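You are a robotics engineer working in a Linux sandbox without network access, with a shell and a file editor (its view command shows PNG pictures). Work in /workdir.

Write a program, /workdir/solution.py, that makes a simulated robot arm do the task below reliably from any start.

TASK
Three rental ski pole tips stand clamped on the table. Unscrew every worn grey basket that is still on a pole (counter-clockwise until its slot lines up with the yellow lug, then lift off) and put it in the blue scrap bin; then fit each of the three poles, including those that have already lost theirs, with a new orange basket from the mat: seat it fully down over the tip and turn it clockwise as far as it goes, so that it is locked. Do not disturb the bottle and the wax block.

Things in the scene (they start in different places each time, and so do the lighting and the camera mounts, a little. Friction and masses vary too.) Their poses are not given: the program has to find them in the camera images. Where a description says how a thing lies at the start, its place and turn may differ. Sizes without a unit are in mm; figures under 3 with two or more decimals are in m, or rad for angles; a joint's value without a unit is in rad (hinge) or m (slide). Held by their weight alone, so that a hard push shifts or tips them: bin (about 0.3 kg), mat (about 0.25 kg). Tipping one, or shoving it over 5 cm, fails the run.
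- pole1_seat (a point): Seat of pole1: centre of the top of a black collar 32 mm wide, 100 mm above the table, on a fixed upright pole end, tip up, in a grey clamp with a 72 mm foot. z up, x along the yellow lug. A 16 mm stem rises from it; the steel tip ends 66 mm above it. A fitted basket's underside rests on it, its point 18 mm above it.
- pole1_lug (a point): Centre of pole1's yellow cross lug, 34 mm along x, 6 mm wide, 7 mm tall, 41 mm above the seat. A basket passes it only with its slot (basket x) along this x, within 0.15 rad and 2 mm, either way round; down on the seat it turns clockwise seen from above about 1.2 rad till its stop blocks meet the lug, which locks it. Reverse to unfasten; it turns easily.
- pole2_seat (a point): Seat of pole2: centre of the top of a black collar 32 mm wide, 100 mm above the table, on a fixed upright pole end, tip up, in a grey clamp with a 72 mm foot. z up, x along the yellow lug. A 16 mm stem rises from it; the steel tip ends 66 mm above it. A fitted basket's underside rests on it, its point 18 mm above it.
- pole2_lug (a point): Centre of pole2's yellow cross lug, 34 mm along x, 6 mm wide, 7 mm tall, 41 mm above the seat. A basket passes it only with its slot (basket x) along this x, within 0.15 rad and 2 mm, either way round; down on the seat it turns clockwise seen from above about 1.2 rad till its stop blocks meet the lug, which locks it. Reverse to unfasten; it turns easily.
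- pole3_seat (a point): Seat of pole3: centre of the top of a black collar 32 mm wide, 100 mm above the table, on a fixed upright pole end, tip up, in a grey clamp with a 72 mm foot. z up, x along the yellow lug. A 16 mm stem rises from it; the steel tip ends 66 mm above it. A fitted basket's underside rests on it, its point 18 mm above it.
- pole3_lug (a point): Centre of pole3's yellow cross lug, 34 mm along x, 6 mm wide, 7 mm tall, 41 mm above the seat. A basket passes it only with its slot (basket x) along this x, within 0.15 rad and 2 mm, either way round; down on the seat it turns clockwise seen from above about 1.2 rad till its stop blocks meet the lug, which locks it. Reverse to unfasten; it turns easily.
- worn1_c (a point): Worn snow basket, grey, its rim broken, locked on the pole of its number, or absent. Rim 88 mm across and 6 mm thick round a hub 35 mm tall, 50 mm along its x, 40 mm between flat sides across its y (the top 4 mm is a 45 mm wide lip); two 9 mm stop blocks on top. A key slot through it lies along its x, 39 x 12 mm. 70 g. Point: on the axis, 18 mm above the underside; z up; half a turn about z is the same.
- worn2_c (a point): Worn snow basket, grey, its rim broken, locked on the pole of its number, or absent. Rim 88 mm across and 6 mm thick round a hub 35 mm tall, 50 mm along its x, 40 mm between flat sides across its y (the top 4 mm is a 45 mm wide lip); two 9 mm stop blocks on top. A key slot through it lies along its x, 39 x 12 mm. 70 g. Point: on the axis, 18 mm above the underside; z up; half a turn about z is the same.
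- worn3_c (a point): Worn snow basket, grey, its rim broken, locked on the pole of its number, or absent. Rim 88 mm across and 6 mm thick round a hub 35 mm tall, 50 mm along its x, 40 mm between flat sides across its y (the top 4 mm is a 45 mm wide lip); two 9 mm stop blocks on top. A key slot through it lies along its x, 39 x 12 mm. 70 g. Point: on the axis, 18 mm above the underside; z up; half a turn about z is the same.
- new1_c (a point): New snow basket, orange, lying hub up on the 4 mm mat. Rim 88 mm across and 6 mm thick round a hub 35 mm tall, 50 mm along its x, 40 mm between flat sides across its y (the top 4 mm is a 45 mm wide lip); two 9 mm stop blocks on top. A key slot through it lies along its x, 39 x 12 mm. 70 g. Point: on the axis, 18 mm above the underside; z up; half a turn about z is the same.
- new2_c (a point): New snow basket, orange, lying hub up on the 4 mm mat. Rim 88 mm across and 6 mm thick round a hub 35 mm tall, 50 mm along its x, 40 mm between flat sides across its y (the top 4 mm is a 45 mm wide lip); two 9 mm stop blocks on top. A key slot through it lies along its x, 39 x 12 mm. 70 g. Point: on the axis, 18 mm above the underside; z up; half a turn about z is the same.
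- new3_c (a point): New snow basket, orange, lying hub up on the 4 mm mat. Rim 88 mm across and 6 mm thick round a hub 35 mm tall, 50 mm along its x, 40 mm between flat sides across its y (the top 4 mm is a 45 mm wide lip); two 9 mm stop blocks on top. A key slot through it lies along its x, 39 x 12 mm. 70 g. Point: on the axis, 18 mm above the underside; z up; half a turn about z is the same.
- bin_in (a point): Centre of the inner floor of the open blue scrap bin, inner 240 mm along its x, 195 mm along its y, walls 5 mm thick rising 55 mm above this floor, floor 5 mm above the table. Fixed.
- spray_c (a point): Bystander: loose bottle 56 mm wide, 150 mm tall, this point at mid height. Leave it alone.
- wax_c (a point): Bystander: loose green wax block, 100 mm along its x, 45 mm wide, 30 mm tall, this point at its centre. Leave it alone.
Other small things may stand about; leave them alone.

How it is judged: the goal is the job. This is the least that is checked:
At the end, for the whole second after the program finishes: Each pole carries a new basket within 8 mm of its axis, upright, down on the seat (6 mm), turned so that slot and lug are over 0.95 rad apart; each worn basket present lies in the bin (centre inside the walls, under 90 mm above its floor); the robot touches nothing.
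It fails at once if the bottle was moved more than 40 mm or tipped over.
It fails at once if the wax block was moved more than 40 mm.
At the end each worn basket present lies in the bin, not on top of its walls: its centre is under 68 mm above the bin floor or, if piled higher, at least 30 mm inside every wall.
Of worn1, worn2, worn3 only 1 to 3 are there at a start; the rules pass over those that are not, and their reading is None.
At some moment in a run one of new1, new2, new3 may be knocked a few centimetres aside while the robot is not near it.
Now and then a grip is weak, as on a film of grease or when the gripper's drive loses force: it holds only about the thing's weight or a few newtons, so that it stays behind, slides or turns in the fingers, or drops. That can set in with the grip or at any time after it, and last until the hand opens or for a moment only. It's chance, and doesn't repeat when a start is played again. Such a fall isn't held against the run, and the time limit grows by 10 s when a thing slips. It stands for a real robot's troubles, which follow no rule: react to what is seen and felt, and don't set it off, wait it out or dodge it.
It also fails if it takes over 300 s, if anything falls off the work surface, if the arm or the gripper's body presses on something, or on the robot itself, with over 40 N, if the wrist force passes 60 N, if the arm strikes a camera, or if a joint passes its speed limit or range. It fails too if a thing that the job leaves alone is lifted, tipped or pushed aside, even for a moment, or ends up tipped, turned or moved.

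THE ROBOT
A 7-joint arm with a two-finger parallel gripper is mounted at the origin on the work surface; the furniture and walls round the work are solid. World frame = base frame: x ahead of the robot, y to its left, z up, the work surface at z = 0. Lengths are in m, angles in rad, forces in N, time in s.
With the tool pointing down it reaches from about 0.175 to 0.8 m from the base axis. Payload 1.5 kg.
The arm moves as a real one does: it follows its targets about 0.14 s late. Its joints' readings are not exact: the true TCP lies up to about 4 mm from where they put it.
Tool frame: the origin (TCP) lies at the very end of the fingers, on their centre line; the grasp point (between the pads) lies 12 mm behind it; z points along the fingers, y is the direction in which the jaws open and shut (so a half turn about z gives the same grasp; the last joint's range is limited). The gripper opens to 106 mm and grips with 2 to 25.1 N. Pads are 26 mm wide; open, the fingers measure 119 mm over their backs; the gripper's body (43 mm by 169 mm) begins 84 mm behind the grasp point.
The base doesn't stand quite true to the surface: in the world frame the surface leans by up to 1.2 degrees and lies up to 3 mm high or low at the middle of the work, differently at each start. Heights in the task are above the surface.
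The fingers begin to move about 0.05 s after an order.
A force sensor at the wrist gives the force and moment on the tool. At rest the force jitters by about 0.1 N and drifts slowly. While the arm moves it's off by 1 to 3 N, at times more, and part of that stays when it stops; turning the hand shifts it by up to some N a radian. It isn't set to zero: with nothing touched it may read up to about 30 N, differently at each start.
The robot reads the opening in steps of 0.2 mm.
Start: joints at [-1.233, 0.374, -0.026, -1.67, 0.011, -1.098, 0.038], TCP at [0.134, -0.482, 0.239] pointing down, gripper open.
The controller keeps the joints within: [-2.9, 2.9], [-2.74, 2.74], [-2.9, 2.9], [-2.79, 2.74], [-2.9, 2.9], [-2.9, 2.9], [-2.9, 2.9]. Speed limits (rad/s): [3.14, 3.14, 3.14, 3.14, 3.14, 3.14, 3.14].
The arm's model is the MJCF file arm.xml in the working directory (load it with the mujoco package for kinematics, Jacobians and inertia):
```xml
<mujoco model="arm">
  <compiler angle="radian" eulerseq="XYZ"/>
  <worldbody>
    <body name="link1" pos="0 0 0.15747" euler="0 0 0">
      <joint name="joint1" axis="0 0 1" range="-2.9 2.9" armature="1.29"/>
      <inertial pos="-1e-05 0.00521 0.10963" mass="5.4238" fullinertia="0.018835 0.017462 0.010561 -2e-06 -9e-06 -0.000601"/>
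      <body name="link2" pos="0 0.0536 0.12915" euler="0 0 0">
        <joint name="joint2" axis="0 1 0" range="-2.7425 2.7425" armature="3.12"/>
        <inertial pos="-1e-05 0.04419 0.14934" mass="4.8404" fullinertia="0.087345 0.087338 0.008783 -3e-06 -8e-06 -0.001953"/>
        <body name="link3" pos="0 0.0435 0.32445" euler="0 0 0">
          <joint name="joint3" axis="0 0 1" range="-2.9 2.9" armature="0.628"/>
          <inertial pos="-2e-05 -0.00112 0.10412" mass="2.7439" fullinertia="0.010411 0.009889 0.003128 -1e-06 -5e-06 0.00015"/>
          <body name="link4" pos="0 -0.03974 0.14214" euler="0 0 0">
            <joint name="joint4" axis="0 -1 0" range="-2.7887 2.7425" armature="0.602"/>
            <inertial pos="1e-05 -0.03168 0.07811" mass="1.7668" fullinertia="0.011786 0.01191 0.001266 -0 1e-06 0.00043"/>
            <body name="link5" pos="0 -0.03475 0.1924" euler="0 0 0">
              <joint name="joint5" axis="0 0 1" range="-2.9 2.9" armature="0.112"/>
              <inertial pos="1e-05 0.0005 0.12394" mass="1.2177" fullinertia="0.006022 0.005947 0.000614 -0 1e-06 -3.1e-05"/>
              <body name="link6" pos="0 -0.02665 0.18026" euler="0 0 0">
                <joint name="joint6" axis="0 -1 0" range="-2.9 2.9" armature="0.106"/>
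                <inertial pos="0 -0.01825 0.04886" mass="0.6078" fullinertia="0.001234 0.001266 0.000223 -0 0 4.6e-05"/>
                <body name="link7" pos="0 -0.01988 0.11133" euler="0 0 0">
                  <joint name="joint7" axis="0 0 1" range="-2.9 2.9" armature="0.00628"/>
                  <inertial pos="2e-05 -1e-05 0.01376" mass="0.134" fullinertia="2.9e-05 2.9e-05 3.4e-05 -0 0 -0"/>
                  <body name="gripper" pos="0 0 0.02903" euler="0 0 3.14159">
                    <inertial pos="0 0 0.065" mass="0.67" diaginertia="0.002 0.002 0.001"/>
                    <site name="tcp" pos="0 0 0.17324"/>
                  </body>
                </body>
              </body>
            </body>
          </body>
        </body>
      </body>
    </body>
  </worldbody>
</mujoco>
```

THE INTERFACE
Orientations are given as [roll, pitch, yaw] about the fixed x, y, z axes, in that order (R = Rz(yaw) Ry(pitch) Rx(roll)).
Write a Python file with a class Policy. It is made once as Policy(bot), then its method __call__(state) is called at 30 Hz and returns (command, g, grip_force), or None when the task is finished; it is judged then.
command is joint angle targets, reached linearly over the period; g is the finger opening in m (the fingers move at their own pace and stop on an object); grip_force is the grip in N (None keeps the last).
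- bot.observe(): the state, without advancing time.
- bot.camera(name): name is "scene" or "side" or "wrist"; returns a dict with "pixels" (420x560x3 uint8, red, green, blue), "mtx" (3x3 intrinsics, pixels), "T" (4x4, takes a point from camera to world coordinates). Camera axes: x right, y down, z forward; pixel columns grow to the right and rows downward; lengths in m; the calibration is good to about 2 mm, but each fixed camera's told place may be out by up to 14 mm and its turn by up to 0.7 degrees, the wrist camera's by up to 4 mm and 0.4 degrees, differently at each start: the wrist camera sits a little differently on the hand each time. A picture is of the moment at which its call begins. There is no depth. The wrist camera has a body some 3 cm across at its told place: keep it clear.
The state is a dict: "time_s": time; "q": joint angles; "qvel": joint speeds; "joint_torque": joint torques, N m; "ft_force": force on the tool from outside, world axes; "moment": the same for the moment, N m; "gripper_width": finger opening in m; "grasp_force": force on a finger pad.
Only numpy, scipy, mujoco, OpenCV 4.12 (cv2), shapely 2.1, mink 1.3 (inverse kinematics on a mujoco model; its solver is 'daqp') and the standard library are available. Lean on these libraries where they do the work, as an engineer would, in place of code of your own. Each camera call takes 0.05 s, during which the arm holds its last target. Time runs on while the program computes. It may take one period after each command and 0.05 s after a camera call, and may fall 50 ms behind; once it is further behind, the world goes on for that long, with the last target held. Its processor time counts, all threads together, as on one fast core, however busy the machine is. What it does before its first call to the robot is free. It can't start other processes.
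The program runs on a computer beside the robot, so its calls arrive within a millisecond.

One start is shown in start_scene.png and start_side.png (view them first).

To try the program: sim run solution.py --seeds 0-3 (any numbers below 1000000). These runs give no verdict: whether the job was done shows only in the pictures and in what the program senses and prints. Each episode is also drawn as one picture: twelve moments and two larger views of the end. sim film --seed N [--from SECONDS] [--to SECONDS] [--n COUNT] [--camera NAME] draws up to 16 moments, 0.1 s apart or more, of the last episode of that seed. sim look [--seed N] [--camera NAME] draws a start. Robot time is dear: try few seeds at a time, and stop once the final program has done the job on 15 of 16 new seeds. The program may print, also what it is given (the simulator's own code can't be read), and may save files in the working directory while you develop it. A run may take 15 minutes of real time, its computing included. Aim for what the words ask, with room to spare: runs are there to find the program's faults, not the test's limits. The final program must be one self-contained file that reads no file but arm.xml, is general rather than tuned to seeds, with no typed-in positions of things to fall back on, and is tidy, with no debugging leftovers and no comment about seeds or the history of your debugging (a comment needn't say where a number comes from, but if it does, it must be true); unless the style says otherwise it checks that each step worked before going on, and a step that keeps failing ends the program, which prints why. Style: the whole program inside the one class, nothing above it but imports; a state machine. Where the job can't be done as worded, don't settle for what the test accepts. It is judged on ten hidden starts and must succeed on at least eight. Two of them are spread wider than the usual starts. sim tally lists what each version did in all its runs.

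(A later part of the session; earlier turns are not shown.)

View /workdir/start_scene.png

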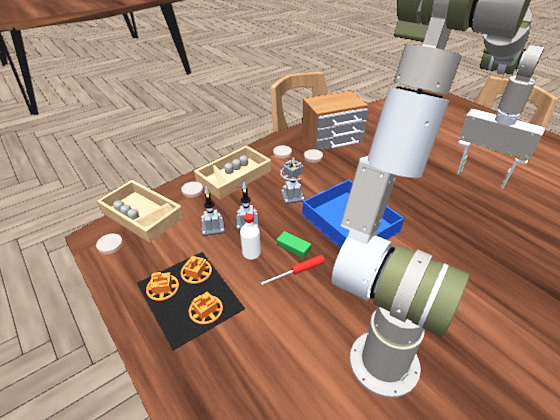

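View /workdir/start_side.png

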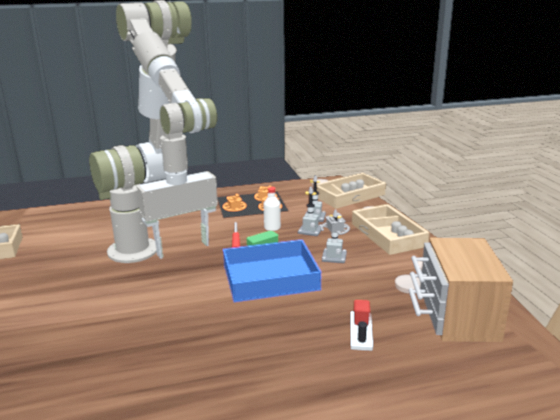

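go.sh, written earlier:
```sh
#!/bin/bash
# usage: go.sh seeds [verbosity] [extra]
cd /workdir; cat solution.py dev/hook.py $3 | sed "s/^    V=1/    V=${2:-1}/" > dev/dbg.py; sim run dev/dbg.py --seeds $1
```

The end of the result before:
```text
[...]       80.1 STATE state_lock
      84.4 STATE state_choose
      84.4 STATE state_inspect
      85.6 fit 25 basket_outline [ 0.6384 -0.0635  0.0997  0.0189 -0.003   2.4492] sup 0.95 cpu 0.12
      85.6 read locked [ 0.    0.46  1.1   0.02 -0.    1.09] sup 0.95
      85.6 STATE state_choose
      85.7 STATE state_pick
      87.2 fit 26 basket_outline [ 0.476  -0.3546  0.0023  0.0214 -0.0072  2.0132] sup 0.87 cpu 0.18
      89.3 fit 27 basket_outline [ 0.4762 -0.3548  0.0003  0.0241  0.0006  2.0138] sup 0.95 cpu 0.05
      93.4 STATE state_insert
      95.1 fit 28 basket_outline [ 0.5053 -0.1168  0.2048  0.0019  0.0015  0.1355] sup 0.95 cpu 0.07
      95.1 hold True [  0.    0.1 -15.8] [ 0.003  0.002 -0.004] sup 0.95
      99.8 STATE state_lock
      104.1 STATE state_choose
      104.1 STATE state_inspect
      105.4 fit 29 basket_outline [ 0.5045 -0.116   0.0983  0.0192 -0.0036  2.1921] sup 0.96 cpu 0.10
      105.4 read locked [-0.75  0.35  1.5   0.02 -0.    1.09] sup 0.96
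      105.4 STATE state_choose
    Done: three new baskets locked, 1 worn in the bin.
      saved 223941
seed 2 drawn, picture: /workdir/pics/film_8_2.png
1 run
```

```bash
cd /workdir; cat > dev/lg.py <<'E'
import sys; from dev.u import *
sh,fits,log=load(f'data/run_{sys.argv[1]}.pkl')
for l in log[::int(sys.argv[4]) if len(sys.argv)>4 else 3]:
    if float(sys.argv[2])<l[0]<float(sys.argv[3]): print('%.2f'%l[0],l[1][6:],l[2][[0,1,2,5]],(l[3]*1000).round(1),l[4].round(2),'%.4f %.1f'%l[5:7])
E
python -m dev.lg 223941 40.5 44; python -m dev.lg 223941 54 62 4
```

View /workdir/pics/film_8_2.png

```text
40.52 pick [ 0.505  -0.2579  0.0209 -0.5507] [-0.  -0.2 10.7] [-0.02  0.16  0.12 -0.01 -0.01 -0.02] 0.0720 0.0
40.62 pick [ 0.505  -0.2578  0.0172 -0.5507] [-0.2 -0.   7.2] [ 0.5   0.12  0.26 -0.02 -0.02 -0.02] 0.0720 0.0
40.72 pick [ 0.505  -0.2578  0.0161 -0.5507] [-0.3  0.1  3.1] [ 0.17  0.13  0.17 -0.01  0.01  0.  ] 0.0720 0.0
40.82 pick [ 0.505  -0.2578  0.0161 -0.5507] [-0.2  0.1  0.7] [-0.24  0.16  0.07 -0.01 -0.01  0.02] 0.0720 0.0
40.92 pick [ 0.505  -0.2578  0.0161 -0.5507] [ 0.1 -0.   0.3] [ 0.3   0.48 -0.12 -0.01  0.   -0.01] 0.0720 0.0
41.02 pick [ 0.505  -0.2578  0.0161 -0.5507] [ 0.2 -0.1  0.3] [ 0.26  0.24  0.32 -0.   -0.02 -0.02] 0.0720 0.0
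41.12 pick [ 0.505  -0.2578  0.0161 -0.5507] [ 0.2 -0.1  0.3] [ 0.05  0.19 -0.08  0.   -0.   -0.01] 0.0720 0.0
41.22 pick [ 0.505  -0.2578  0.0161 -0.5507] [ 0.1 -0.   0.2] [-0.06 -0.08  0.1  -0.02 -0.01 -0.  ] 0.0720 0.0
41.32 pick [ 0.505  -0.2578  0.0161 -0.5507] [0.  0.1 0. ] [-0.21  0.04  0.09 -0.    0.03 -0.01] 0.0614 0.0
41.42 pick [ 0.505  -0.2578  0.0161 -0.5507] [ 0. -0.  0.] [-0.13 -0.12 -0.03  0.01  0.01  0.02] 0.0447 25.0
41.52 pick [ 0.505  -0.2578  0.0161 -0.5507] [ 0. -0.  0.] [-0.06 -0.44  0.09 -0.03  0.01 -0.  ] 0.0447 25.0
41.62 pick [ 0.505  -0.2578  0.0161 -0.5507] [ 0. -0.  0.] [-0.   -0.13  0.12 -0.02  0.01  0.01] 0.0449 3.5
41.72 pick [ 0.505  -0.2578  0.0161 -0.5507] [ 0. -0.  0.] [-0.25 -0.06  0.12 -0.03  0.01  0.02] 0.0449 1.9
41.82 pick [ 0.5049 -0.2575  0.0014 -0.5507] [ 0.  -0.  -0.3] [ 0.05  0.01 -0.26  0.01 -0.   -0.  ] 0.0449 1.9
41.92 pick [ 0.5049 -0.2575  0.0051 -0.5507] [ 0.1 -0.  -4. ] [ 0.15  0.08  0.21  0.01 -0.   -0.01] 0.0449 1.9
42.02 pick [ 0.5049 -0.2575  0.0139 -0.5507] [ -0.6   0.4 -12.3] [ 0.08 -0.02 -0.55  0.   -0.02 -0.01] 0.0449 1.9
42.12 pick [ 0.5049 -0.2575  0.0261 -0.5507] [ -1.7   0.9 -18.9] [-0.05 -0.08 -0.54 -0.02  0.   -0.01] 0.0449 1.9
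42.22 pick [ 0.5049 -0.2575  0.0383 -0.5507] [ -1.4   0.7 -20.2] [ 0.36 -0.15 -0.34 -0.04  0.03 -0.03] 0.0449 1.9
42.32 pick [ 0.5049 -0.2575  0.0311 -0.5507] [-0.2  0.1  0. ] [ 0.27 -0.56  0.19 -0.   -0.02 -0.02] 0.0300 0.0
42.42 pick [ 0.5049 -0.2575  0.0311 -0.5507] [ 2.  -1.4  9. ] [ 0.26 -0.74  2.2  -0.01 -0.02 -0.02] 0.0039 0.0
42.52 pick [ 0.505  -0.2578  0.0461 -0.5507] [-0.4  0.2  1.8] [-0.32  0.1  -0.91  0.03  0.07 -0.  ] 0.0004 0.0
42.62 pick [ 0.505  -0.2578  0.0461 -0.5507] [ 0.4 -0.5  0.7] [ 0.22 -0.41 -0.03  0.   -0.01 -0.01] 0.0053 0.0
42.72 pick [ 0.505  -0.2578  0.0461 -0.5507] [ 0.2 -0.2  0.3] [-0.03  0.03  0.01  0.03 -0.01 -0.02] 0.0247 0.0
42.82 pick [ 0.505  -0.2578  0.0461 -0.5507] [ 0.3 -0.4  0.4] [ 0.12  0.05  0.14  0.01 -0.   -0.01] 0.0465 0.0
42.92 pick [ 0.505  -0.2578  0.0461 -0.5507] [ 0.1 -0.2  0.3] [-0.03 -0.12 -0.04  0.   -0.   -0.01] 0.0667 0.0
43.02 pick [ 0.505  -0.2578  0.0465 -0.5507] [-0.  -0.2 -0.2] [ 0.06 -0.34 -0.33  0.02  0.01 -0.01] 0.0714 0.0
43.12 pick [ 0.505  -0.2578  0.0509 -0.5507] [ 0.1  0.  -4.6] [ 0.1   0.07  0.05  0.03 -0.01 -0.03] 0.0720 0.0
43.22 pick [ 0.505  -0.2578  0.0628 -0.5507] [ -0.8   0.5 -15.9] [ 0.47  0.08 -0.64  0.02 -0.   -0.01] 0.0720 0.0
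43.32 pick [ 0.505  -0.2578  0.0826 -0.5507] [ -2.2   1.1 -28.7] [-0.17  0.13 -0.7   0.04  0.01  0.01] 0.0720 0.0
43.42 pick [ 0.505  -0.2578  0.1087 -0.5507] [ -1.6   0.3 -38.7] [ 0.97  0.91 -0.85  0.01 -0.01 -0.01] 0.0720 0.0
43.52 pick [ 0.505  -0.2578  0.138  -0.5507] [ -1.1   0.3 -45.3] [-0.33  0.58  0.38  0.02 -0.   -0.01] 0.0720 0.0
43.62 pick [ 0.505  -0.2578  0.1666 -0.5507] [ -0.8   0.  -46.6] [-0.12 -0.27 -0.02  0.02 -0.02 -0.02] 0.0720 0.0
43.72 pick [ 0.505  -0.2578  0.1909 -0.5507] [ -0.4  -0.1 -41.7] [-0.12  0.7   1.28  0.02 -0.   -0.01] 0.0720 0.0
43.82 pick [ 0.505  -0.2578  0.2082 -0.5507] [ -0.2  -0.2 -32. ] [ 1.07  0.97  0.13  0.02  0.   -0.03] 0.0720 0.0
43.92 pick [ 0.505  -0.2578  0.2174 -0.5507] [ -0.2  -0.2 -19.5] [ 0.93  0.12 -0.06  0.02  0.02 -0.02] 0.0720 0.0
54.01 insert [ 0.5606  0.2069  0.1739 -0.3872] [-0.1  0.  12.1] [ 0.42 -0.3  -0.16 -0.02  0.   -0.01] 0.0447 25.0
54.14 insert [ 0.5606  0.2069  0.1718 -0.387 ] [-0.4 -0.1  3.8] [-0.23  0.12 -0.01 -0.    0.    0.02] 0.0447 25.0
54.27 insert [ 0.5606  0.2069  0.1718 -0.387 ] [-0.1 -0.   0.4] [-0.08 -0.01 -0.08 -0.01  0.01  0.01] 0.0447 25.0
54.41 insert [ 0.5606  0.2069  0.1718 -0.387 ] [0.2 0.1 0.4] [ 0.05 -0.2  -0.07 -0.01  0.01  0.02] 0.0447 25.0
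54.54 insert [ 0.5606  0.2069  0.1718 -0.387 ] [0.1 0.1 0.3] [ 0.04  0.01  0.24 -0.    0.01 -0.  ] 0.0447 25.0
54.67 insert [ 0.5606  0.2069  0.1679 -0.387 ] [0.2 0.1 3.9] [ 0.15 -0.08  0.17  0.01  0.   -0.01] 0.0447 25.0
54.81 insert [ 0.5606  0.2069  0.1641 -0.387 ] [0.  0.1 4.6] [-0.24  0.27 -0.15  0.02 -0.    0.  ] 0.0447 25.0
54.94 insert [ 0.5606  0.2069  0.1603 -0.387 ] [-0.   0.   4.5] [ 0.   -0.23  0.    0.02 -0.01 -0.01] 0.0447 25.0
55.08 insert [ 0.5606  0.2069  0.1564 -0.387 ] [-0.   0.1  4.5] [-0.26 -0.12 -0.11  0.01 -0.02 -0.  ] 0.0447 25.0
55.21 insert [ 0.5606  0.2069  0.1526 -0.387 ] [0.  0.1 4.6] [-0.36 -0.15 -0.05  0.01 -0.01 -0.02] 0.0447 25.0
55.34 insert [ 0.5606  0.2069  0.1493 -0.387 ] [ 0.  -0.   4.1] [-0.14 -0.29  0.3  -0.    0.   -0.  ] 0.0447 25.0
55.48 insert [ 0.5606  0.2069  0.1488 -0.387 ] [-0.2 -0.1  1.1] [-0.07  0.21 -0.07  0.02  0.01 -0.01] 0.0447 25.0
55.61 insert [ 0.5606  0.2069  0.1469 -0.387 ] [ 0.2 -0.   2.3] [ 0.05  0.05  0.12  0.01  0.   -0.01] 0.0447 25.0
55.74 insert [ 0.5606  0.2069  0.145  -0.387 ] [0.  0.  2.3] [-0.34  0.21 -0.08 -0.01  0.   -0.01] 0.0447 25.0
55.88 insert [ 0.5606  0.2069  0.1431 -0.387 ] [ 0.  -0.   2.3] [ 0.    0.21  0.14  0.01 -0.01 -0.01] 0.0447 25.0
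56.01 insert [ 0.5606  0.2069  0.1412 -0.387 ] [ 0.  -0.   2.3] [-0.38 -0.05  0.09  0.01  0.   -0.01] 0.0447 25.0
56.14 insert [ 0.5606  0.2069  0.1403 -0.387 ] [0.  0.  1.3] [-0.08 -0.03  0.12  0.01  0.01 -0.01] 0.0447 25.0
56.27 insert [ 0.5606  0.2069  0.1364 -0.387 ] [-0.1 -0.1  3.8] [-0.63  0.02 -0.17  0.   -0.01 -0.01] 0.0447 25.0
56.41 insert [ 0.5606  0.2069  0.1313 -0.387 ] [0.3 0.1 6.2] [-0.26  0.11  0.03  0.02  0.   -0.03] 0.0447 25.0
56.54 insert [ 0.5606  0.2069  0.1262 -0.387 ] [-0.1 -0.   6. ] [-0.06 -0.05 -0.02 -0.01 -0.01 -0.  ] 0.0447 25.0
56.67 insert [ 0.5606  0.2069  0.1211 -0.387 ] [-0.  -0.   6.1] [-0.36  0.14 -0.25 -0.01 -0.    0.  ] 0.0447 25.0
56.81 insert [ 0.5606  0.2069  0.116  -0.387 ] [-0.   0.   6.1] [-0.21  0.22  0.06 -0.   -0.02 -0.02] 0.0447 25.0
56.94 insert [ 0.5606  0.2069  0.1108 -0.387 ] [0.  0.  6.1] [ 0.33  0.02 -0.04  0.    0.   -0.02] 0.0447 25.0
57.08 insert [ 0.5606  0.2069  0.1088 -0.387 ] [0.  0.  3.1] [ 0.14 -0.15  0.22  0.02 -0.    0.01] 0.0447 25.0
57.21 insert [ 0.5606  0.2069  0.1076 -0.387 ] [-0.3 -0.1  1.2] [-0.21  0.19 -0.35  0.    0.02 -0.  ] 0.0447 25.0
57.34 insert [ 0.5606  0.2069  0.106  -0.387 ] [0.2 0.1 2.1] [ 0.27 -0.09  0.19  0.01 -0.   -0.01] 0.0447 25.0
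57.48 insert [ 0.5606  0.2069  0.1045 -0.387 ] [0. 0. 2.] [-0.1   0.16  0.14  0.01  0.01 -0.02] 0.0447 25.0
57.61 insert [ 0.5606  0.2069  0.1029 -0.387 ] [0.  0.1 1.9] [-0.1   0.06  0.    0.01  0.01 -0.  ] 0.0447 25.0
57.74 insert [ 0.5606  0.2069  0.1014 -0.387 ] [0.  0.  1.9] [-0.49 -0.1   2.58  0.04 -0.02 -0.03] 0.0447 25.0
57.88 insert [ 0.5606  0.2069  0.0998 -0.387 ] [ 0.3 -0.   3.4] [-1.98 -0.34  6.83  0.01  0.4   0.01] 0.0447 25.0
58.01 insert [ 0.5606  0.2069  0.1032 -0.387 ] [ 0.4 -0.1 -0. ] [-3.13 -0.36 10.    0.05  0.58  0.02] 0.0447 25.0
58.14 lock [ 0.5606  0.2069  0.1032 -0.387 ] [ 0.3 -0.   0. ] [-1.4   0.27  7.09  0.09  0.29  0.04] 0.0447 25.0
58.27 lock [ 0.5606  0.2069  0.1032 -0.387 ] [ 0.3 -0.   0. ] [-1.26 -0.1   6.74  0.1   0.23 -0.01] 0.0447 25.0
58.41 lock [ 0.5606  0.2069  0.1032 -0.387 ] [ 0.3 -0.   0. ] [-1.03  0.09  6.75  0.1   0.23  0.01] 0.0447 25.0
58.54 lock [ 0.5606  0.2069  0.1032 -0.4326] [ 0.3 -0.   0. ] [ 0.04  0.26  0.15  0.01 -0.01 -0.  ] 0.0447 25.0
58.67 lock [ 0.5606  0.2069  0.1032 -0.5238] [ 0.1 -0.1  0. ] [ 0.02  0.34  0.47 -0.02  0.05  0.01] 0.0447 25.0
58.81 lock [ 0.5606  0.2069  0.1032 -0.615 ] [-0.1 -0.1  0. ] [-1.22  0.35  0.85  0.02  0.09  0.02] 0.0447 25.0
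58.94 lock [ 0.5606  0.2069  0.1032 -0.7062] [-0.2 -0.2  0. ] [-0.75  0.44  0.14  0.02  0.09  0.02] 0.0447 25.0
59.08 lock [ 0.5606  0.2069  0.1032 -0.7974] [-0.3 -0.2  0. ] [-0.91  0.28  0.2  -0.01  0.06  0.04] 0.0447 25.0
59.21 lock [ 0.5606  0.2069  0.1032 -0.8886] [-0.5 -0.1  0. ] [-0.75  0.32  0.18  0.01  0.04  0.02] 0.0447 25.0
59.34 lock [ 0.5606  0.2069  0.1032 -0.9798] [-0.6 -0.   0. ] [-1.22  0.33  0.05  0.02  0.05  0.05] 0.0447 25.0
59.48 lock [ 0.5606  0.2069  0.1032 -1.071 ] [-0.6  0.1  0. ] [-0.4   0.77 -0.61 -0.    0.02  0.05] 0.0447 25.0
59.61 lock [ 0.5606  0.2069  0.1032 -1.1622] [-0.6  0.1  0. ] [-0.39  0.29 -0.63 -0.01 -0.01  0.03] 0.0447 25.0
59.74 lock [ 0.5606  0.2069  0.1032 -1.2534] [-0.6  0.2  0. ] [-0.72 -0.24 -2.01  0.01 -0.03  0.05] 0.0447 25.0
59.88 lock [ 0.5606  0.2069  0.1032 -1.3446] [-0.6  0.3  0.1] [-0.12  0.51 -1.68 -0.02 -0.05  0.03] 0.0447 25.0
60.01 lock [ 0.5606  0.2069  0.1032 -1.387 ] [-0.6  0.3  0.1] [-0.02  0.93 -2.81 -0.04 -0.12  0.04] 0.0447 25.0
60.14 lock [ 0.5606  0.2069  0.1032 -1.4066] [-0.6  0.3  0. ] [-0.1   0.69 -2.62 -0.06 -0.12  0.03] 0.0447 25.0
60.27 lock [ 0.5606  0.2069  0.1032 -1.4327] [-0.4  0.2  0. ] [-0.45  0.43 -2.3  -0.06 -0.07  0.04] 0.0447 25.0
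60.41 lock [ 0.5606  0.2069  0.1032 -1.4589] [-0.3  0.2  0. ] [-0.24  0.39 -1.97 -0.06 -0.09  0.05] 0.0447 25.0
60.54 lock [ 0.5606  0.2069  0.1032 -1.4851] [-0.3 -0.1  0. ] [-0.93 -0.27 -1.97 -0.12 -0.04  0.03] 0.0447 25.0
60.67 lock [ 0.5606  0.2069  0.1032 -1.5113] [-0.3 -0.3  0. ] [-0.68 -0.38 -1.75 -0.21 -0.01  0.06] 0.0447 25.0
60.81 lock [ 0.5606  0.2069  0.1032 -1.5374] [-0.3 -0.6  0. ] [-0.93 -1.07 -1.31 -0.26  0.04  0.06] 0.0447 25.0
60.94 lock [ 0.5606  0.2069  0.1032 -1.5636] [-0.4 -0.6  0. ] [-1.48 -1.11 -1.11 -0.33  0.11  0.21] 0.0447 25.0
61.08 lock [ 0.5606  0.2069  0.1032 -1.5344] [-0.4 -0.6  0. ] [-1.69 -1.5  -1.06 -0.35  0.12  0.26] 0.0447 25.0
61.21 lock [ 0.5606  0.2068  0.1186 -1.5312] [-0.3 -0.6  0. ] [-1.55 -1.19 -1.17 -0.35  0.12  0.22] 0.0447 25.0
61.34 lock [ 0.5606  0.2068  0.1186 -1.5312] [ 0.3  0.2 -1.2] [ 0.72  0.12 -6.47 -0.27 -0.29  0.01] 0.0618 0.0
61.48 lock [ 0.5606  0.2068  0.1186 -1.5312] [ 0.3 -0.  -0.9] [ 1.19 -0.56 -6.06 -0.27 -0.31  0.01] 0.0714 0.0
61.61 lock [ 0.5606  0.2068  0.1186 -1.5312] [ 0.3  0.1 -0.8] [ 1.2  -0.07 -5.92 -0.26 -0.33  0.02] 0.0720 0.0
61.74 lock [ 0.5606  0.2068  0.1231 -1.5312] [ 0.  -0.  -5.3] [ 1.02 -0.16 -6.17 -0.25 -0.35  0.02] 0.0720 0.0
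61.88 lock [ 0.5606  0.2068  0.1446 -1.5312] [ -0.9  -0.4 -23.3] [ 1.22  0.24 -6.35 -0.27 -0.34  0.01] 0.0720 0.0
```

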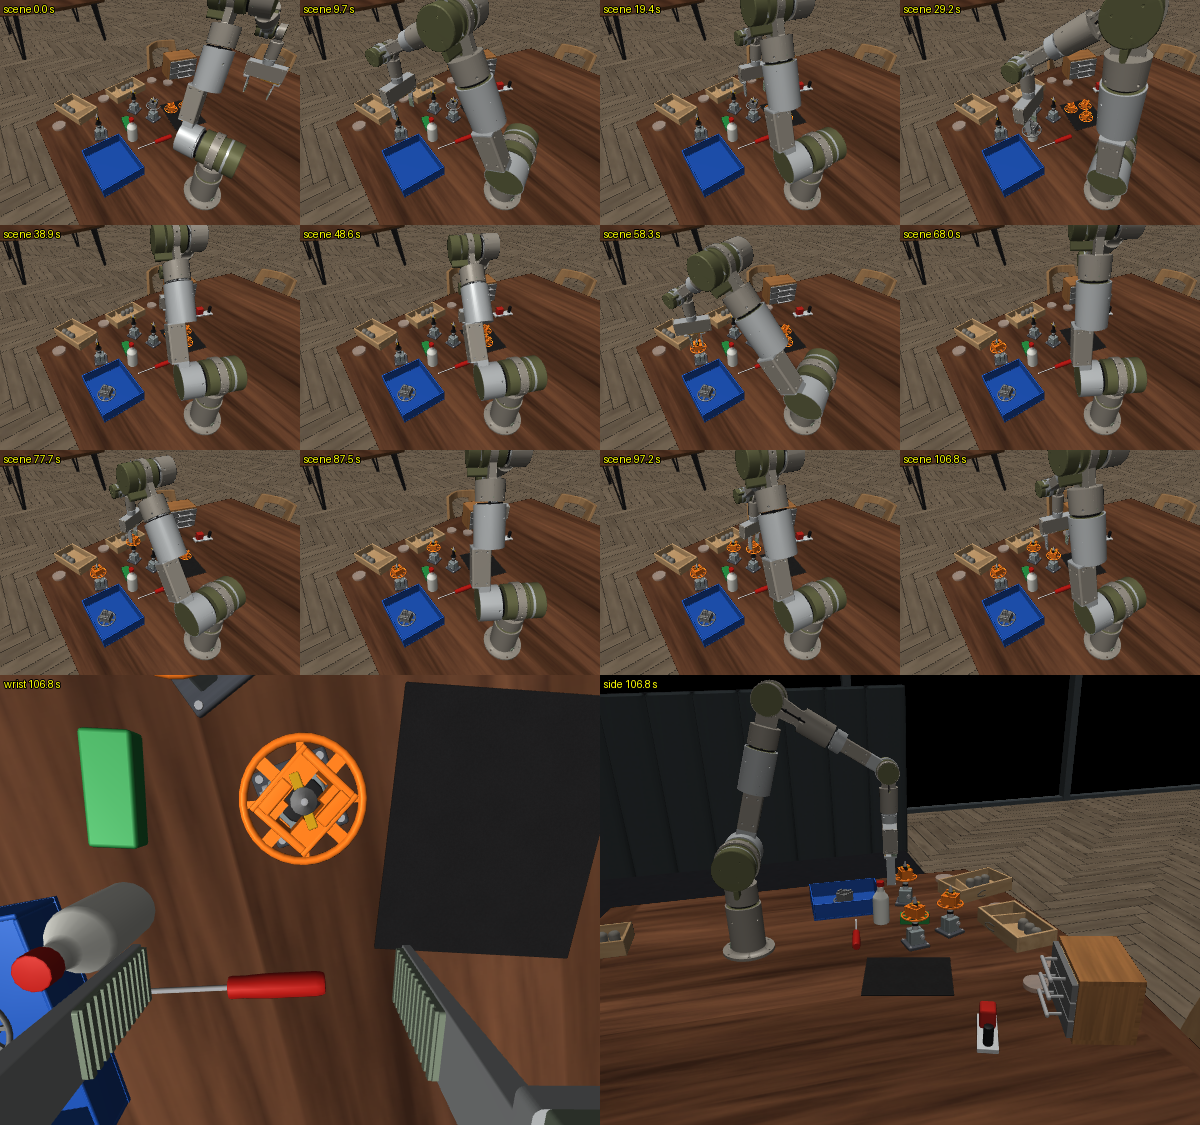

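```bash
cd /workdir; dev/go.sh 0-1 1; dev/go.sh 3-6 1
```

```text
seed 0: ran (138.51 s, 1.19 s of it while the program computed)
  peaks (forces smoothed over 0.04 s; joint_speed as a share of its limit): {'wrist_N': 13.0, 'joint_speed': 0.65}
  printed:
      21.1 mount [-0.0014 -0.0031 -0.0007] poles [ 0.4957 -0.0338  0.1029  0.2027] [0.6389 0.0792 0.1041 2.7774] [ 0.6578 -0.1984  0.1009  2.6655]
      21.1 bottle [0.408 0.066] bin 0.0512 [ 0.552  -0.3815] wax True stock [0.512 0.282] [0.386 0.262] [0.468 0.374]
      21.1 read worn [0.05 0.73 1.12 0.02 0.   1.09] sup 0.82
      21.1 read worn [-0.12  0.74  1.31  0.02  0.01  1.09] sup 0.84
      21.1 read worn [0.04 0.81 1.67 0.02 0.   1.09] sup 0.83
    59 s: a worn basket did not come off; trying again.
      59.7 read worn [-0.47  0.61  1.21  0.02  0.   -0.03] sup 0.82
      84.4 hold True [ -0.4  -0.4 -15.7] [ 0.001  0.005 -0.004] sup 0.97
      95.1 read locked [0.58 0.51 2.13 0.02 0.   1.08] sup 0.98
      105.5 hold True [ -0.3  -0.4 -15.8] [ 0.     0.004 -0.001] sup 0.96
      115.8 read locked [-0.09  0.76  1.52  0.02  0.    1.09] sup 0.98
      126.1 hold True [ -0.4  -0.4 -16. ] [ 0.     0.001 -0.   ] sup 0.95
      137.0 read locked [0.28 0.64 1.9  0.02 0.01 1.09] sup 0.97
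    Done: three new baskets locked, 3 worn in the bin.
      saved 213495
seed 1: ran (116.51 s, 1.66 s of it while the program computed)
  peaks (forces smoothed over 0.04 s; joint_speed as a share of its limit): {'wrist_N': 10.25, 'joint_speed': 0.65}
  printed:
      20.9 mount [ 0.0023 -0.0026 -0.0006] poles [ 0.5475 -0.0075  0.098   3.0293] [0.646  0.0552 0.0965 0.5328] [ 0.6541 -0.2449  0.0969  0.0401]
      20.9 bottle [0.416 0.072] bin 0.0520 [ 0.379  -0.4019] wax True stock [0.57  0.198] [0.482 0.3  ] [0.61  0.294]
      20.9 read bare None sup 0.23
      20.9 read worn [-0.67  0.08  1.43  0.    0.02  1.08] sup 0.82
      20.9 read worn [-0.6   0.14  1.09  0.    0.02  1.09] sup 0.80
      62.8 hold True [  0.1  -0.2 -15.7] [-0.001  0.001  0.003] sup 0.95
      73.0 read locked [0.2  0.09 1.73 0.   0.02 1.09] sup 0.97
      84.1 hold True [  0.   -0.3 -15.4] [-0.003  0.002  0.003] sup 0.96
      94.7 read locked [ 0.75 -0.23  1.89  0.    0.02  1.08] sup 0.95
      104.9 hold True [ -0.2  -0.3 -15.8] [-0.002  0.004  0.003] sup 0.96
      115.0 read locked [0.24 0.51 1.84 0.   0.02 1.08] sup 0.96
    Done: three new baskets locked, 2 worn in the bin.
      saved 180439
seed 0 drawn, picture: /workdir/pics/film_10_0.png
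seed 1 drawn, picture: /workdir/pics/film_10_1.png
2 run
seed 3: ran (137.62 s, 1.18 s of it while the program computed)
  peaks (forces smoothed over 0.04 s; joint_speed as a share of its limit): {'wrist_N': 11.07, 'joint_speed': 0.65}
  printed:
      21.1 mount [-0.0005 -0.001  -0.0004] poles [0.6007 0.034  0.1012 0.4185] [0.6632 0.1515 0.1028 0.2982] [ 0.6562 -0.1853  0.1012  0.1274]
      21.1 bottle [0.434 0.048] bin 0.0509 [ 0.347 -0.312] wax True stock [0.5   0.212] [0.504 0.314] [0.378 0.266]
      21.1 read worn [ 0.84  0.34  1.59  0.01 -0.01  1.09] sup 0.83
      21.1 read worn [ 0.79  0.41  1.2   0.01 -0.01  1.09] sup 0.76
      21.1 read worn [ 0.72  0.41  1.65  0.01 -0.01  1.09] sup 0.81
    29 s: a worn basket did not come off; trying again.
      30.0 read worn [ 0.88  0.36  1.6   0.01 -0.02 -0.11] sup 0.82
      85.6 hold True [  0.   -0.3 -15.7] [0.    0.002 0.   ] sup 0.97
      95.9 read locked [ 0.46  0.26  2.35  0.01 -0.01  1.07] sup 0.97
      105.6 hold True [  0.1  -0.3 -15.7] [-0.001  0.003  0.002] sup 0.97
      115.9 read locked [ 0.64  0.19  2.28  0.01 -0.01  1.07] sup 0.97
      125.7 hold True [  0.   -0.2 -15.8] [0.002 0.003 0.002] sup 0.96
      136.2 read locked [ 0.52  0.15  2.48  0.01 -0.01  1.07] sup 0.98
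    Done: three new baskets locked, 3 worn in the bin.
      saved 225270
seed 4: ran (101.1 s, 1.63 s of it while the program computed)
  peaks (forces smoothed over 0.04 s; joint_speed as a share of its limit): {'wrist_N': 9.67, 'joint_speed': 0.65}
  printed:
      21.2 mount [-0.0004 -0.0004 -0.0002] poles [ 0.6267 -0.0693  0.0971 -3.1727] [0.7058 0.0332 0.0959 2.6368] [0.5488 0.044  0.0972 2.7502]
      21.2 bottle [0.446 0.092] bin 0.0516 [ 0.4501 -0.3107] wax True stock [0.428 0.294] [0.556 0.298] [0.544 0.198]
      21.2 read bare None sup 0.25
      21.2 read bare None sup 0.26
      21.2 read worn [-0.5  -0.01  1.42 -0.    0.02  1.09] sup 0.82
      47.1 hold True [  0.   -0.2 -15.6] [-0.     0.004  0.001] sup 0.95
      57.6 read locked [ 0.03 -0.06  2.27 -0.    0.01  1.09] sup 0.98
      67.5 hold True [  0.2  -0.3 -15.6] [-0.     0.003  0.002] sup 0.95
      78.5 read locked [-0.   -0.36  2.31 -0.    0.02  1.09] sup 0.98
      88.8 hold True [ -0.   -0.2 -15.9] [0.001 0.001 0.001] sup 0.96
      99.7 read locked [-0.03 -0.23  2.37 -0.    0.01  1.09] sup 0.99
    Done: three new baskets locked, 1 worn in the bin.
      saved 193674
seed 5: ran (108.32 s, 1.72 s of it while the program computed)
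  peaks (forces smoothed over 0.04 s; joint_speed as a share of its limit): {'wrist_N': 9.36, 'joint_speed': 0.65}
  printed:
      20.9 mount [-0.0016  0.0019  0.0004] poles [ 0.5354 -0.0663  0.096   2.8176] [0.6576 0.0254 0.0977 2.5913] [0.6455 0.1824 0.0997 2.8836]
      20.9 bottle [0.444 0.016] bin 0.0524 [0.4051 0.3201] wax True stock [ 0.434 -0.354] [ 0.466 -0.254] [ 0.346 -0.276]
      20.9 read bare None sup 0.25
      20.9 read bare None sup 0.23
      20.9 read worn [-0.01  0.67  1.79  0.02  0.    1.1 ] sup 0.79
      48.0 hold True [ -0.3  -0.2 -15.8] [-0.002  0.005  0.001] sup 0.96
      59.3 read locked [0.54 0.42 3.07 0.01 0.   1.1 ] sup 0.98
    65 s: could not pick up a new basket; trying again.
      74.7 hold True [ -0.2  -0.1 -15.6] [0.001 0.006 0.001] sup 0.96
      86.1 read locked [0.79 0.09 2.34 0.02 0.   1.09] sup 0.98
      95.8 hold True [ -0.3  -0.  -16.1] [0.003 0.003 0.   ] sup 0.98
      106.9 read locked [0.66 0.32 2.26 0.02 0.   1.09] sup 0.98
    Done: three new baskets locked, 1 worn in the bin.
      saved 204651
seed 6: ran (101.72 s, 1.75 s of it while the program computed)
  peaks (forces smoothed over 0.04 s; joint_speed as a share of its limit): {'wrist_N': 9.25, 'joint_speed': 0.65}
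  printed:
      21.2 mount [-0.0016 -0.001  -0.0003] poles [ 0.5585 -0.0915  0.1032  0.4864] [0.7108 0.065  0.1013 0.109 ] [0.6361 0.2505 0.1022 0.0492]
      21.2 bottle [0.41  0.086] bin 0.0515 [ 0.501 -0.387] wax True stock [0.448 0.262] [0.484 0.372] [0.348 0.336]
      21.2 read bare None sup 0.25
      21.2 read bare None sup 0.20
      21.2 read worn [-0.67  0.3   2.29  0.01  0.02  1.09] sup 0.83
      48.7 hold True [ -0.   -0.2 -15.8] [-0.001  0.005  0.   ] sup 0.95
      58.8 read locked [-0.04  0.64  1.62  0.01  0.02  1.09] sup 0.96
      69.2 hold True [  0.2  -0.2 -15.6] [-0.001  0.001 -0.001] sup 0.96
      79.8 read locked [-0.22  0.31  2.32  0.01  0.02  1.09] sup 0.97
      89.5 hold True [ -0.1  -0.2 -16. ] [ 0.002  0.005 -0.001] sup 0.96
      100.2 read locked [0.31 0.26 3.09 0.   0.02 1.09] sup 0.97
    Done: three new baskets locked, 1 worn in the bin.
      saved 182039
seed 3 drawn, picture: /workdir/pics/film_14_3.png
seed 4 drawn, picture: /workdir/pics/film_14_4.png
seed 5 drawn, picture: /workdir/pics/film_14_5.png
seed 6 drawn, picture: /workdir/pics/film_14_6.png
4 run
```

```bash
cd /workdir; cat > dev/drop.py <<'E'

_Q=Policy
class Policy(_Q):
    MAX_TRIES=9
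    def __init__(s,bot):
        super().__init__(bot); s._rng=np.random.default_rng(int(s._tag)+1); s._n={'worn':1,'new':5}; s._at=None; s._open=0
    def carry(s,goal):
        k=s.basket.kind
        if s._n[k]>0 and s.now['time_s']<170 and s.steps.__name__ in('state_insert','state_discard'):
            s._n[k]-=1; a=s.held_coords(); s._at=(a,np.linalg.norm(goal[:2]-a[:2])*s._rng.uniform(.1,.8))
        r=yield from super().carry(goal); s._at=None
        return r
    def __call__(s,st):
        r=super().__call__(st)
        if r is None: return r
        if s._at and np.linalg.norm(s.held_coords()[:2]-s._at[0][:2])>s._at[1]:
            s._at=None; s._open=8; s.p('INJECT drop',s.held_coords()[:3])
        if s._open>0:
            s._open-=1; return r[0],0.047,r[2]
        return r
E
dev/go.sh 7-10 1 dev/drop.py
```

```text
seed 7: ran (116.65 s, 2.7 s of it while the program computed)
  peaks (forces smoothed over 0.04 s; joint_speed as a share of its limit): {'wrist_N': 15.2, 'joint_speed': 0.7}
  printed:
      21.3 mount [ 0.0006 -0.0017 -0.0005] poles [ 0.6389 -0.0996  0.1009  2.7575] [0.6276 0.1993 0.1063 2.5584] [0.6697 0.0364 0.1036 0.2726]
      21.3 bottle [0.416 0.076] bin 0.0545 [0.3551 0.3356] wax True stock [ 0.294 -0.328] [ 0.424 -0.322] [ 0.376 -0.408]
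      21.3 read worn [ 0.38  0.52  2.73  0.01 -0.    1.09] sup 0.85
      21.3 read worn [ 0.23  0.65  1.72  0.01 -0.    1.09] sup 0.84
      21.3 read worn [ 0.31  0.57  2.7   0.01 -0.    1.09] sup 0.84
      30.1 INJECT drop [0.5505 0.2279 0.205 ]
    31 s: a worn basket was dropped; trying again.
      96.3 INJECT drop [0.5748 0.0643 0.205 ]
    97 s: a new basket was dropped; trying again.
    108 s: could not pick up a new basket; trying again.
    109 s: could not pick up a new basket; trying again.
    110 s: could not pick up a new basket; trying again.
    111 s: could not pick up a new basket; trying again.
    112 s: could not pick up a new basket; trying again.
    112 s: could not pick up a new basket; trying again.
    113 s: could not pick up a new basket; trying again.
    114 s: could not pick up a new basket; trying again.
    Giving up: could not pick up a new basket.
      saved 236835
seed 8: stopped at 166.72 s: the program stopped with an error, or used up its computing time (166.72 s, 7.88 s of it while the program computed)
  peaks (forces smoothed over 0.04 s; joint_speed as a share of its limit): {'wrist_N': 2.07, 'joint_speed': 0.7}
  printed:
    Traceback (most recent call last):
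      File "/workdir/dev/dbg.py", line 1061, in __call__
        r=super().__call__(st)
      File "/workdir/dev/dbg.py", line 1043, in __call__
        if r is None: s.dump()
                      ~~~~~~^^
      File "/workdir/dev/dbg.py", line 1047, in dump
        pickle.dump((shots,s._fits,s._log),open(f'data/run_{s._tag}.pkl','wb')); print('  saved',s._tag)
        ~~~~~~~~~~~^^^^^^^^^^^^^^^^^^^^^^^^^^^^^^^^^^^^^^^^^^^^^^^^^^^^^^^^^^^^
    OSError: [Errno 27] File too large
      20.7 mount [ 0.0005 -0.0021 -0.0006] poles [0.6855 0.0548 0.0975 2.6203] [ 0.6905 -0.1506  0.0988  0.4638] [0.5646 0.0558 0.0979 2.6162]
      20.7 bottle [0.398 0.052] bin 0.0519 [ 0.4256 -0.3099] wax True stock [0.522 0.232] [0.514 0.336] [0.394 0.252]
      20.7 read bare None sup 0.23
      20.7 read bare None sup 0.24
      20.7 read worn [-0.24 -0.27  2.02 -0.    0.01  1.1 ] sup 0.81
      30.4 INJECT drop [ 0.5347 -0.1823  0.205 ]
    31 s: a worn basket was dropped; trying again.
      43.0 read bare None sup 0.21
      44.5 read bare None sup 0.24
      46.0 read bare None sup 0.19
    46 s: a fallen worn basket was not found; trying again.
      58.0 read bare None sup 0.19
      59.4 read bare None sup 0.20
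      61.1 read bare None sup 0.21
    61 s: a fallen worn basket was not found; trying again.
      73.2 read bare None sup 0.23
      74.6 read bare None sup 0.21
      76.1 read bare None sup 0.20
    76 s: a fallen worn basket was not found; trying again.
      88.1 read bare None sup 0.20
      89.5 read bare None sup 0.20
      91.0 read bare None sup 0.21
    91 s: a fallen worn basket was not found; trying again.
      103.1 read bare None sup 0.20
      104.5 read bare None sup 0.26
      106.0 read bare None sup 0.19
    106 s: a fallen worn basket was not found; trying again.
      118.1 read bare None sup 0.18
      119.5 read bare None sup 0.19
      121.0 read bare None sup 0.18
    121 s: a fallen worn basket was not found; trying again.
      133.1 read bare None sup 0.18
      134.6 read bare None sup 0.21
      136.2 read bare None sup 0.20
    136 s: a fallen worn basket was not found; trying again.
      148.4 read bare None sup 0.21
      149.8 read bare None sup 0.20
      151.4 read bare None sup 0.20
    151 s: a fallen worn basket was not found; trying again.
      163.7 read bare None sup 0.21
      165.2 read bare None sup 0.20
      166.7 read bare None sup 0.21
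    Giving up: a fallen worn basket was not found.
seed 9: ran (117.94 s, 2.89 s of it while the program computed)
  peaks (forces smoothed over 0.04 s; joint_speed as a share of its limit): {'wrist_N': 5.41, 'joint_speed': 0.68}
  printed:
      20.8 mount [-0.0023 -0.0004 -0.0002] poles [0.6171 0.06   0.0967 0.4995] [ 0.6707 -0.1056  0.0967  2.6178] [0.582  0.1996 0.0962 0.3285]
      20.8 bottle [0.412 0.076] bin 0.0515 [0.3802 0.3385] wax True stock [ 0.428 -0.326] [ 0.536 -0.236] [ 0.558 -0.338]
      20.8 read worn [-0.29 -0.3   1.46 -0.01  0.01  1.09] sup 0.81
      20.8 read worn [-0.34 -0.37  1.98 -0.01  0.01  1.09] sup 0.78
      20.8 read worn [-0.32 -0.14  0.8  -0.    0.01  1.09] sup 0.77
      29.6 INJECT drop [0.4595 0.2623 0.205 ]
    30 s: a worn basket was dropped; trying again.
      79.6 INJECT drop [ 0.4923 -0.0576  0.205 ]
    80 s: a new basket was dropped; trying again.
      98.0 INJECT drop [0.4982 0.0337 0.205 ]
    99 s: a new basket was dropped; trying again.
    109 s: could not pick up a new basket; trying again.
    110 s: could not pick up a new basket; trying again.
    111 s: could not pick up a new basket; trying again.
    112 s: could not pick up a new basket; trying again.
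    113 s: could not pick up a new basket; trying again.
    114 s: could not pick up a new basket; trying again.
    115 s: could not pick up a new basket; trying again.
    116 s: could not pick up a new basket; trying again.
    Giving up: could not pick up a new basket.
      saved 210414
seed 10: stopped at 165.72 s: the program stopped with an error, or used up its computing time (165.72 s, 5.76 s of it while the program computed)
  peaks (forces smoothed over 0.04 s; joint_speed as a share of its limit): {'wrist_N': 3.28, 'joint_speed': 0.65}
  printed:
    Traceback (most recent call last):
      File "/workdir/dev/dbg.py", line 1061, in __call__
        r=super().__call__(st)
      File "/workdir/dev/dbg.py", line 1043, in __call__
        if r is None: s.dump()
                      ~~~~~~^^
      File "/workdir/dev/dbg.py", line 1047, in dump
        pickle.dump((shots,s._fits,s._log),open(f'data/run_{s._tag}.pkl','wb')); print('  saved',s._tag)
        ~~~~~~~~~~~^^^^^^^^^^^^^^^^^^^^^^^^^^^^^^^^^^^^^^^^^^^^^^^^^^^^^^^^^^^^
    OSError: [Errno 27] File too large
      21.3 mount [ 0.0022 -0.0032 -0.0007] poles [ 0.6426 -0.0455  0.096   0.4058] [0.7091 0.0874 0.0962 2.7182] [ 0.5854 -0.1535  0.0963 -3.3409]
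      21.3 bottle [0.438 0.034] bin 0.0504 [ 0.4601 -0.3827] wax True stock [0.478 0.274] [0.596 0.228] [0.606 0.328]
      21.3 read bare None sup 0.22
      21.3 read worn [-0.62  0.4   1.46  0.01  0.02  1.09] sup 0.84
      21.3 read worn [-0.56  0.49  1.17  0.01  0.02  1.09] sup 0.83
      30.0 INJECT drop [ 0.5451 -0.2399  0.205 ]
    31 s: a worn basket was dropped; trying again.
      42.3 read bare None sup 0.22
      43.6 read worn [-0.63  0.42  1.38  0.01  0.02  1.09] sup 0.81
      45.0 read bare None sup 0.25
    45 s: a fallen worn basket was not found; trying again.
      57.3 read bare None sup 0.26
      58.6 read worn [-0.63  0.43  1.28  0.01  0.02  1.09] sup 0.81
      60.0 read bare None sup 0.25
    60 s: a fallen worn basket was not found; trying again.
      72.3 read bare None sup 0.22
      73.6 read worn [-0.63  0.45  1.28  0.01  0.02  1.09] sup 0.80
      75.0 read bare None sup 0.25
    75 s: a fallen worn basket was not found; trying again.
      87.5 read bare None sup 0.22
      88.8 read worn [-0.61  0.45  1.36  0.01  0.02  1.09] sup 0.81
      90.2 read bare None sup 0.24
    90 s: a fallen worn basket was not found; trying again.
      102.6 read bare None sup 0.21
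      103.9 read worn [-0.63  0.45  1.3   0.01  0.02  1.09] sup 0.81
      105.3 read bare None sup 0.24
    105 s: a fallen worn basket was not found; trying again.
      117.7 read bare None sup 0.23
      118.9 read worn [-0.64  0.39  1.33  0.01  0.02  1.09] sup 0.82
      120.3 read bare None sup 0.26
    120 s: a fallen worn basket was not found; trying again.
      132.7 read bare None sup 0.27
      133.9 read worn [-0.64  0.42  1.24  0.01  0.02  1.09] sup 0.82
      135.4 read bare None sup 0.25
    135 s: a fallen worn basket was not found; trying again.
      147.8 read bare None sup 0.22
      149.1 read worn [-0.62  0.45  1.33  0.01  0.02  1.09] sup 0.81
      150.5 read bare None sup 0.24
    150 s: a fallen worn basket was not found; trying again.
      162.8 read bare None sup 0.22
      164.2 read worn [-0.63  0.45  1.3   0.01  0.02  1.09] sup 0.81
      165.7 read bare None sup 0.25
    Giving up: a fallen worn basket was not found.
seed 7 drawn, picture: /workdir/pics/film_18_7.png
seed 8 drawn, picture: /workdir/pics/film_18_8.png
seed 9 drawn, picture: /workdir/pics/film_18_9.png
seed 10 drawn, picture: /workdir/pics/film_18_10.png
4 run
```

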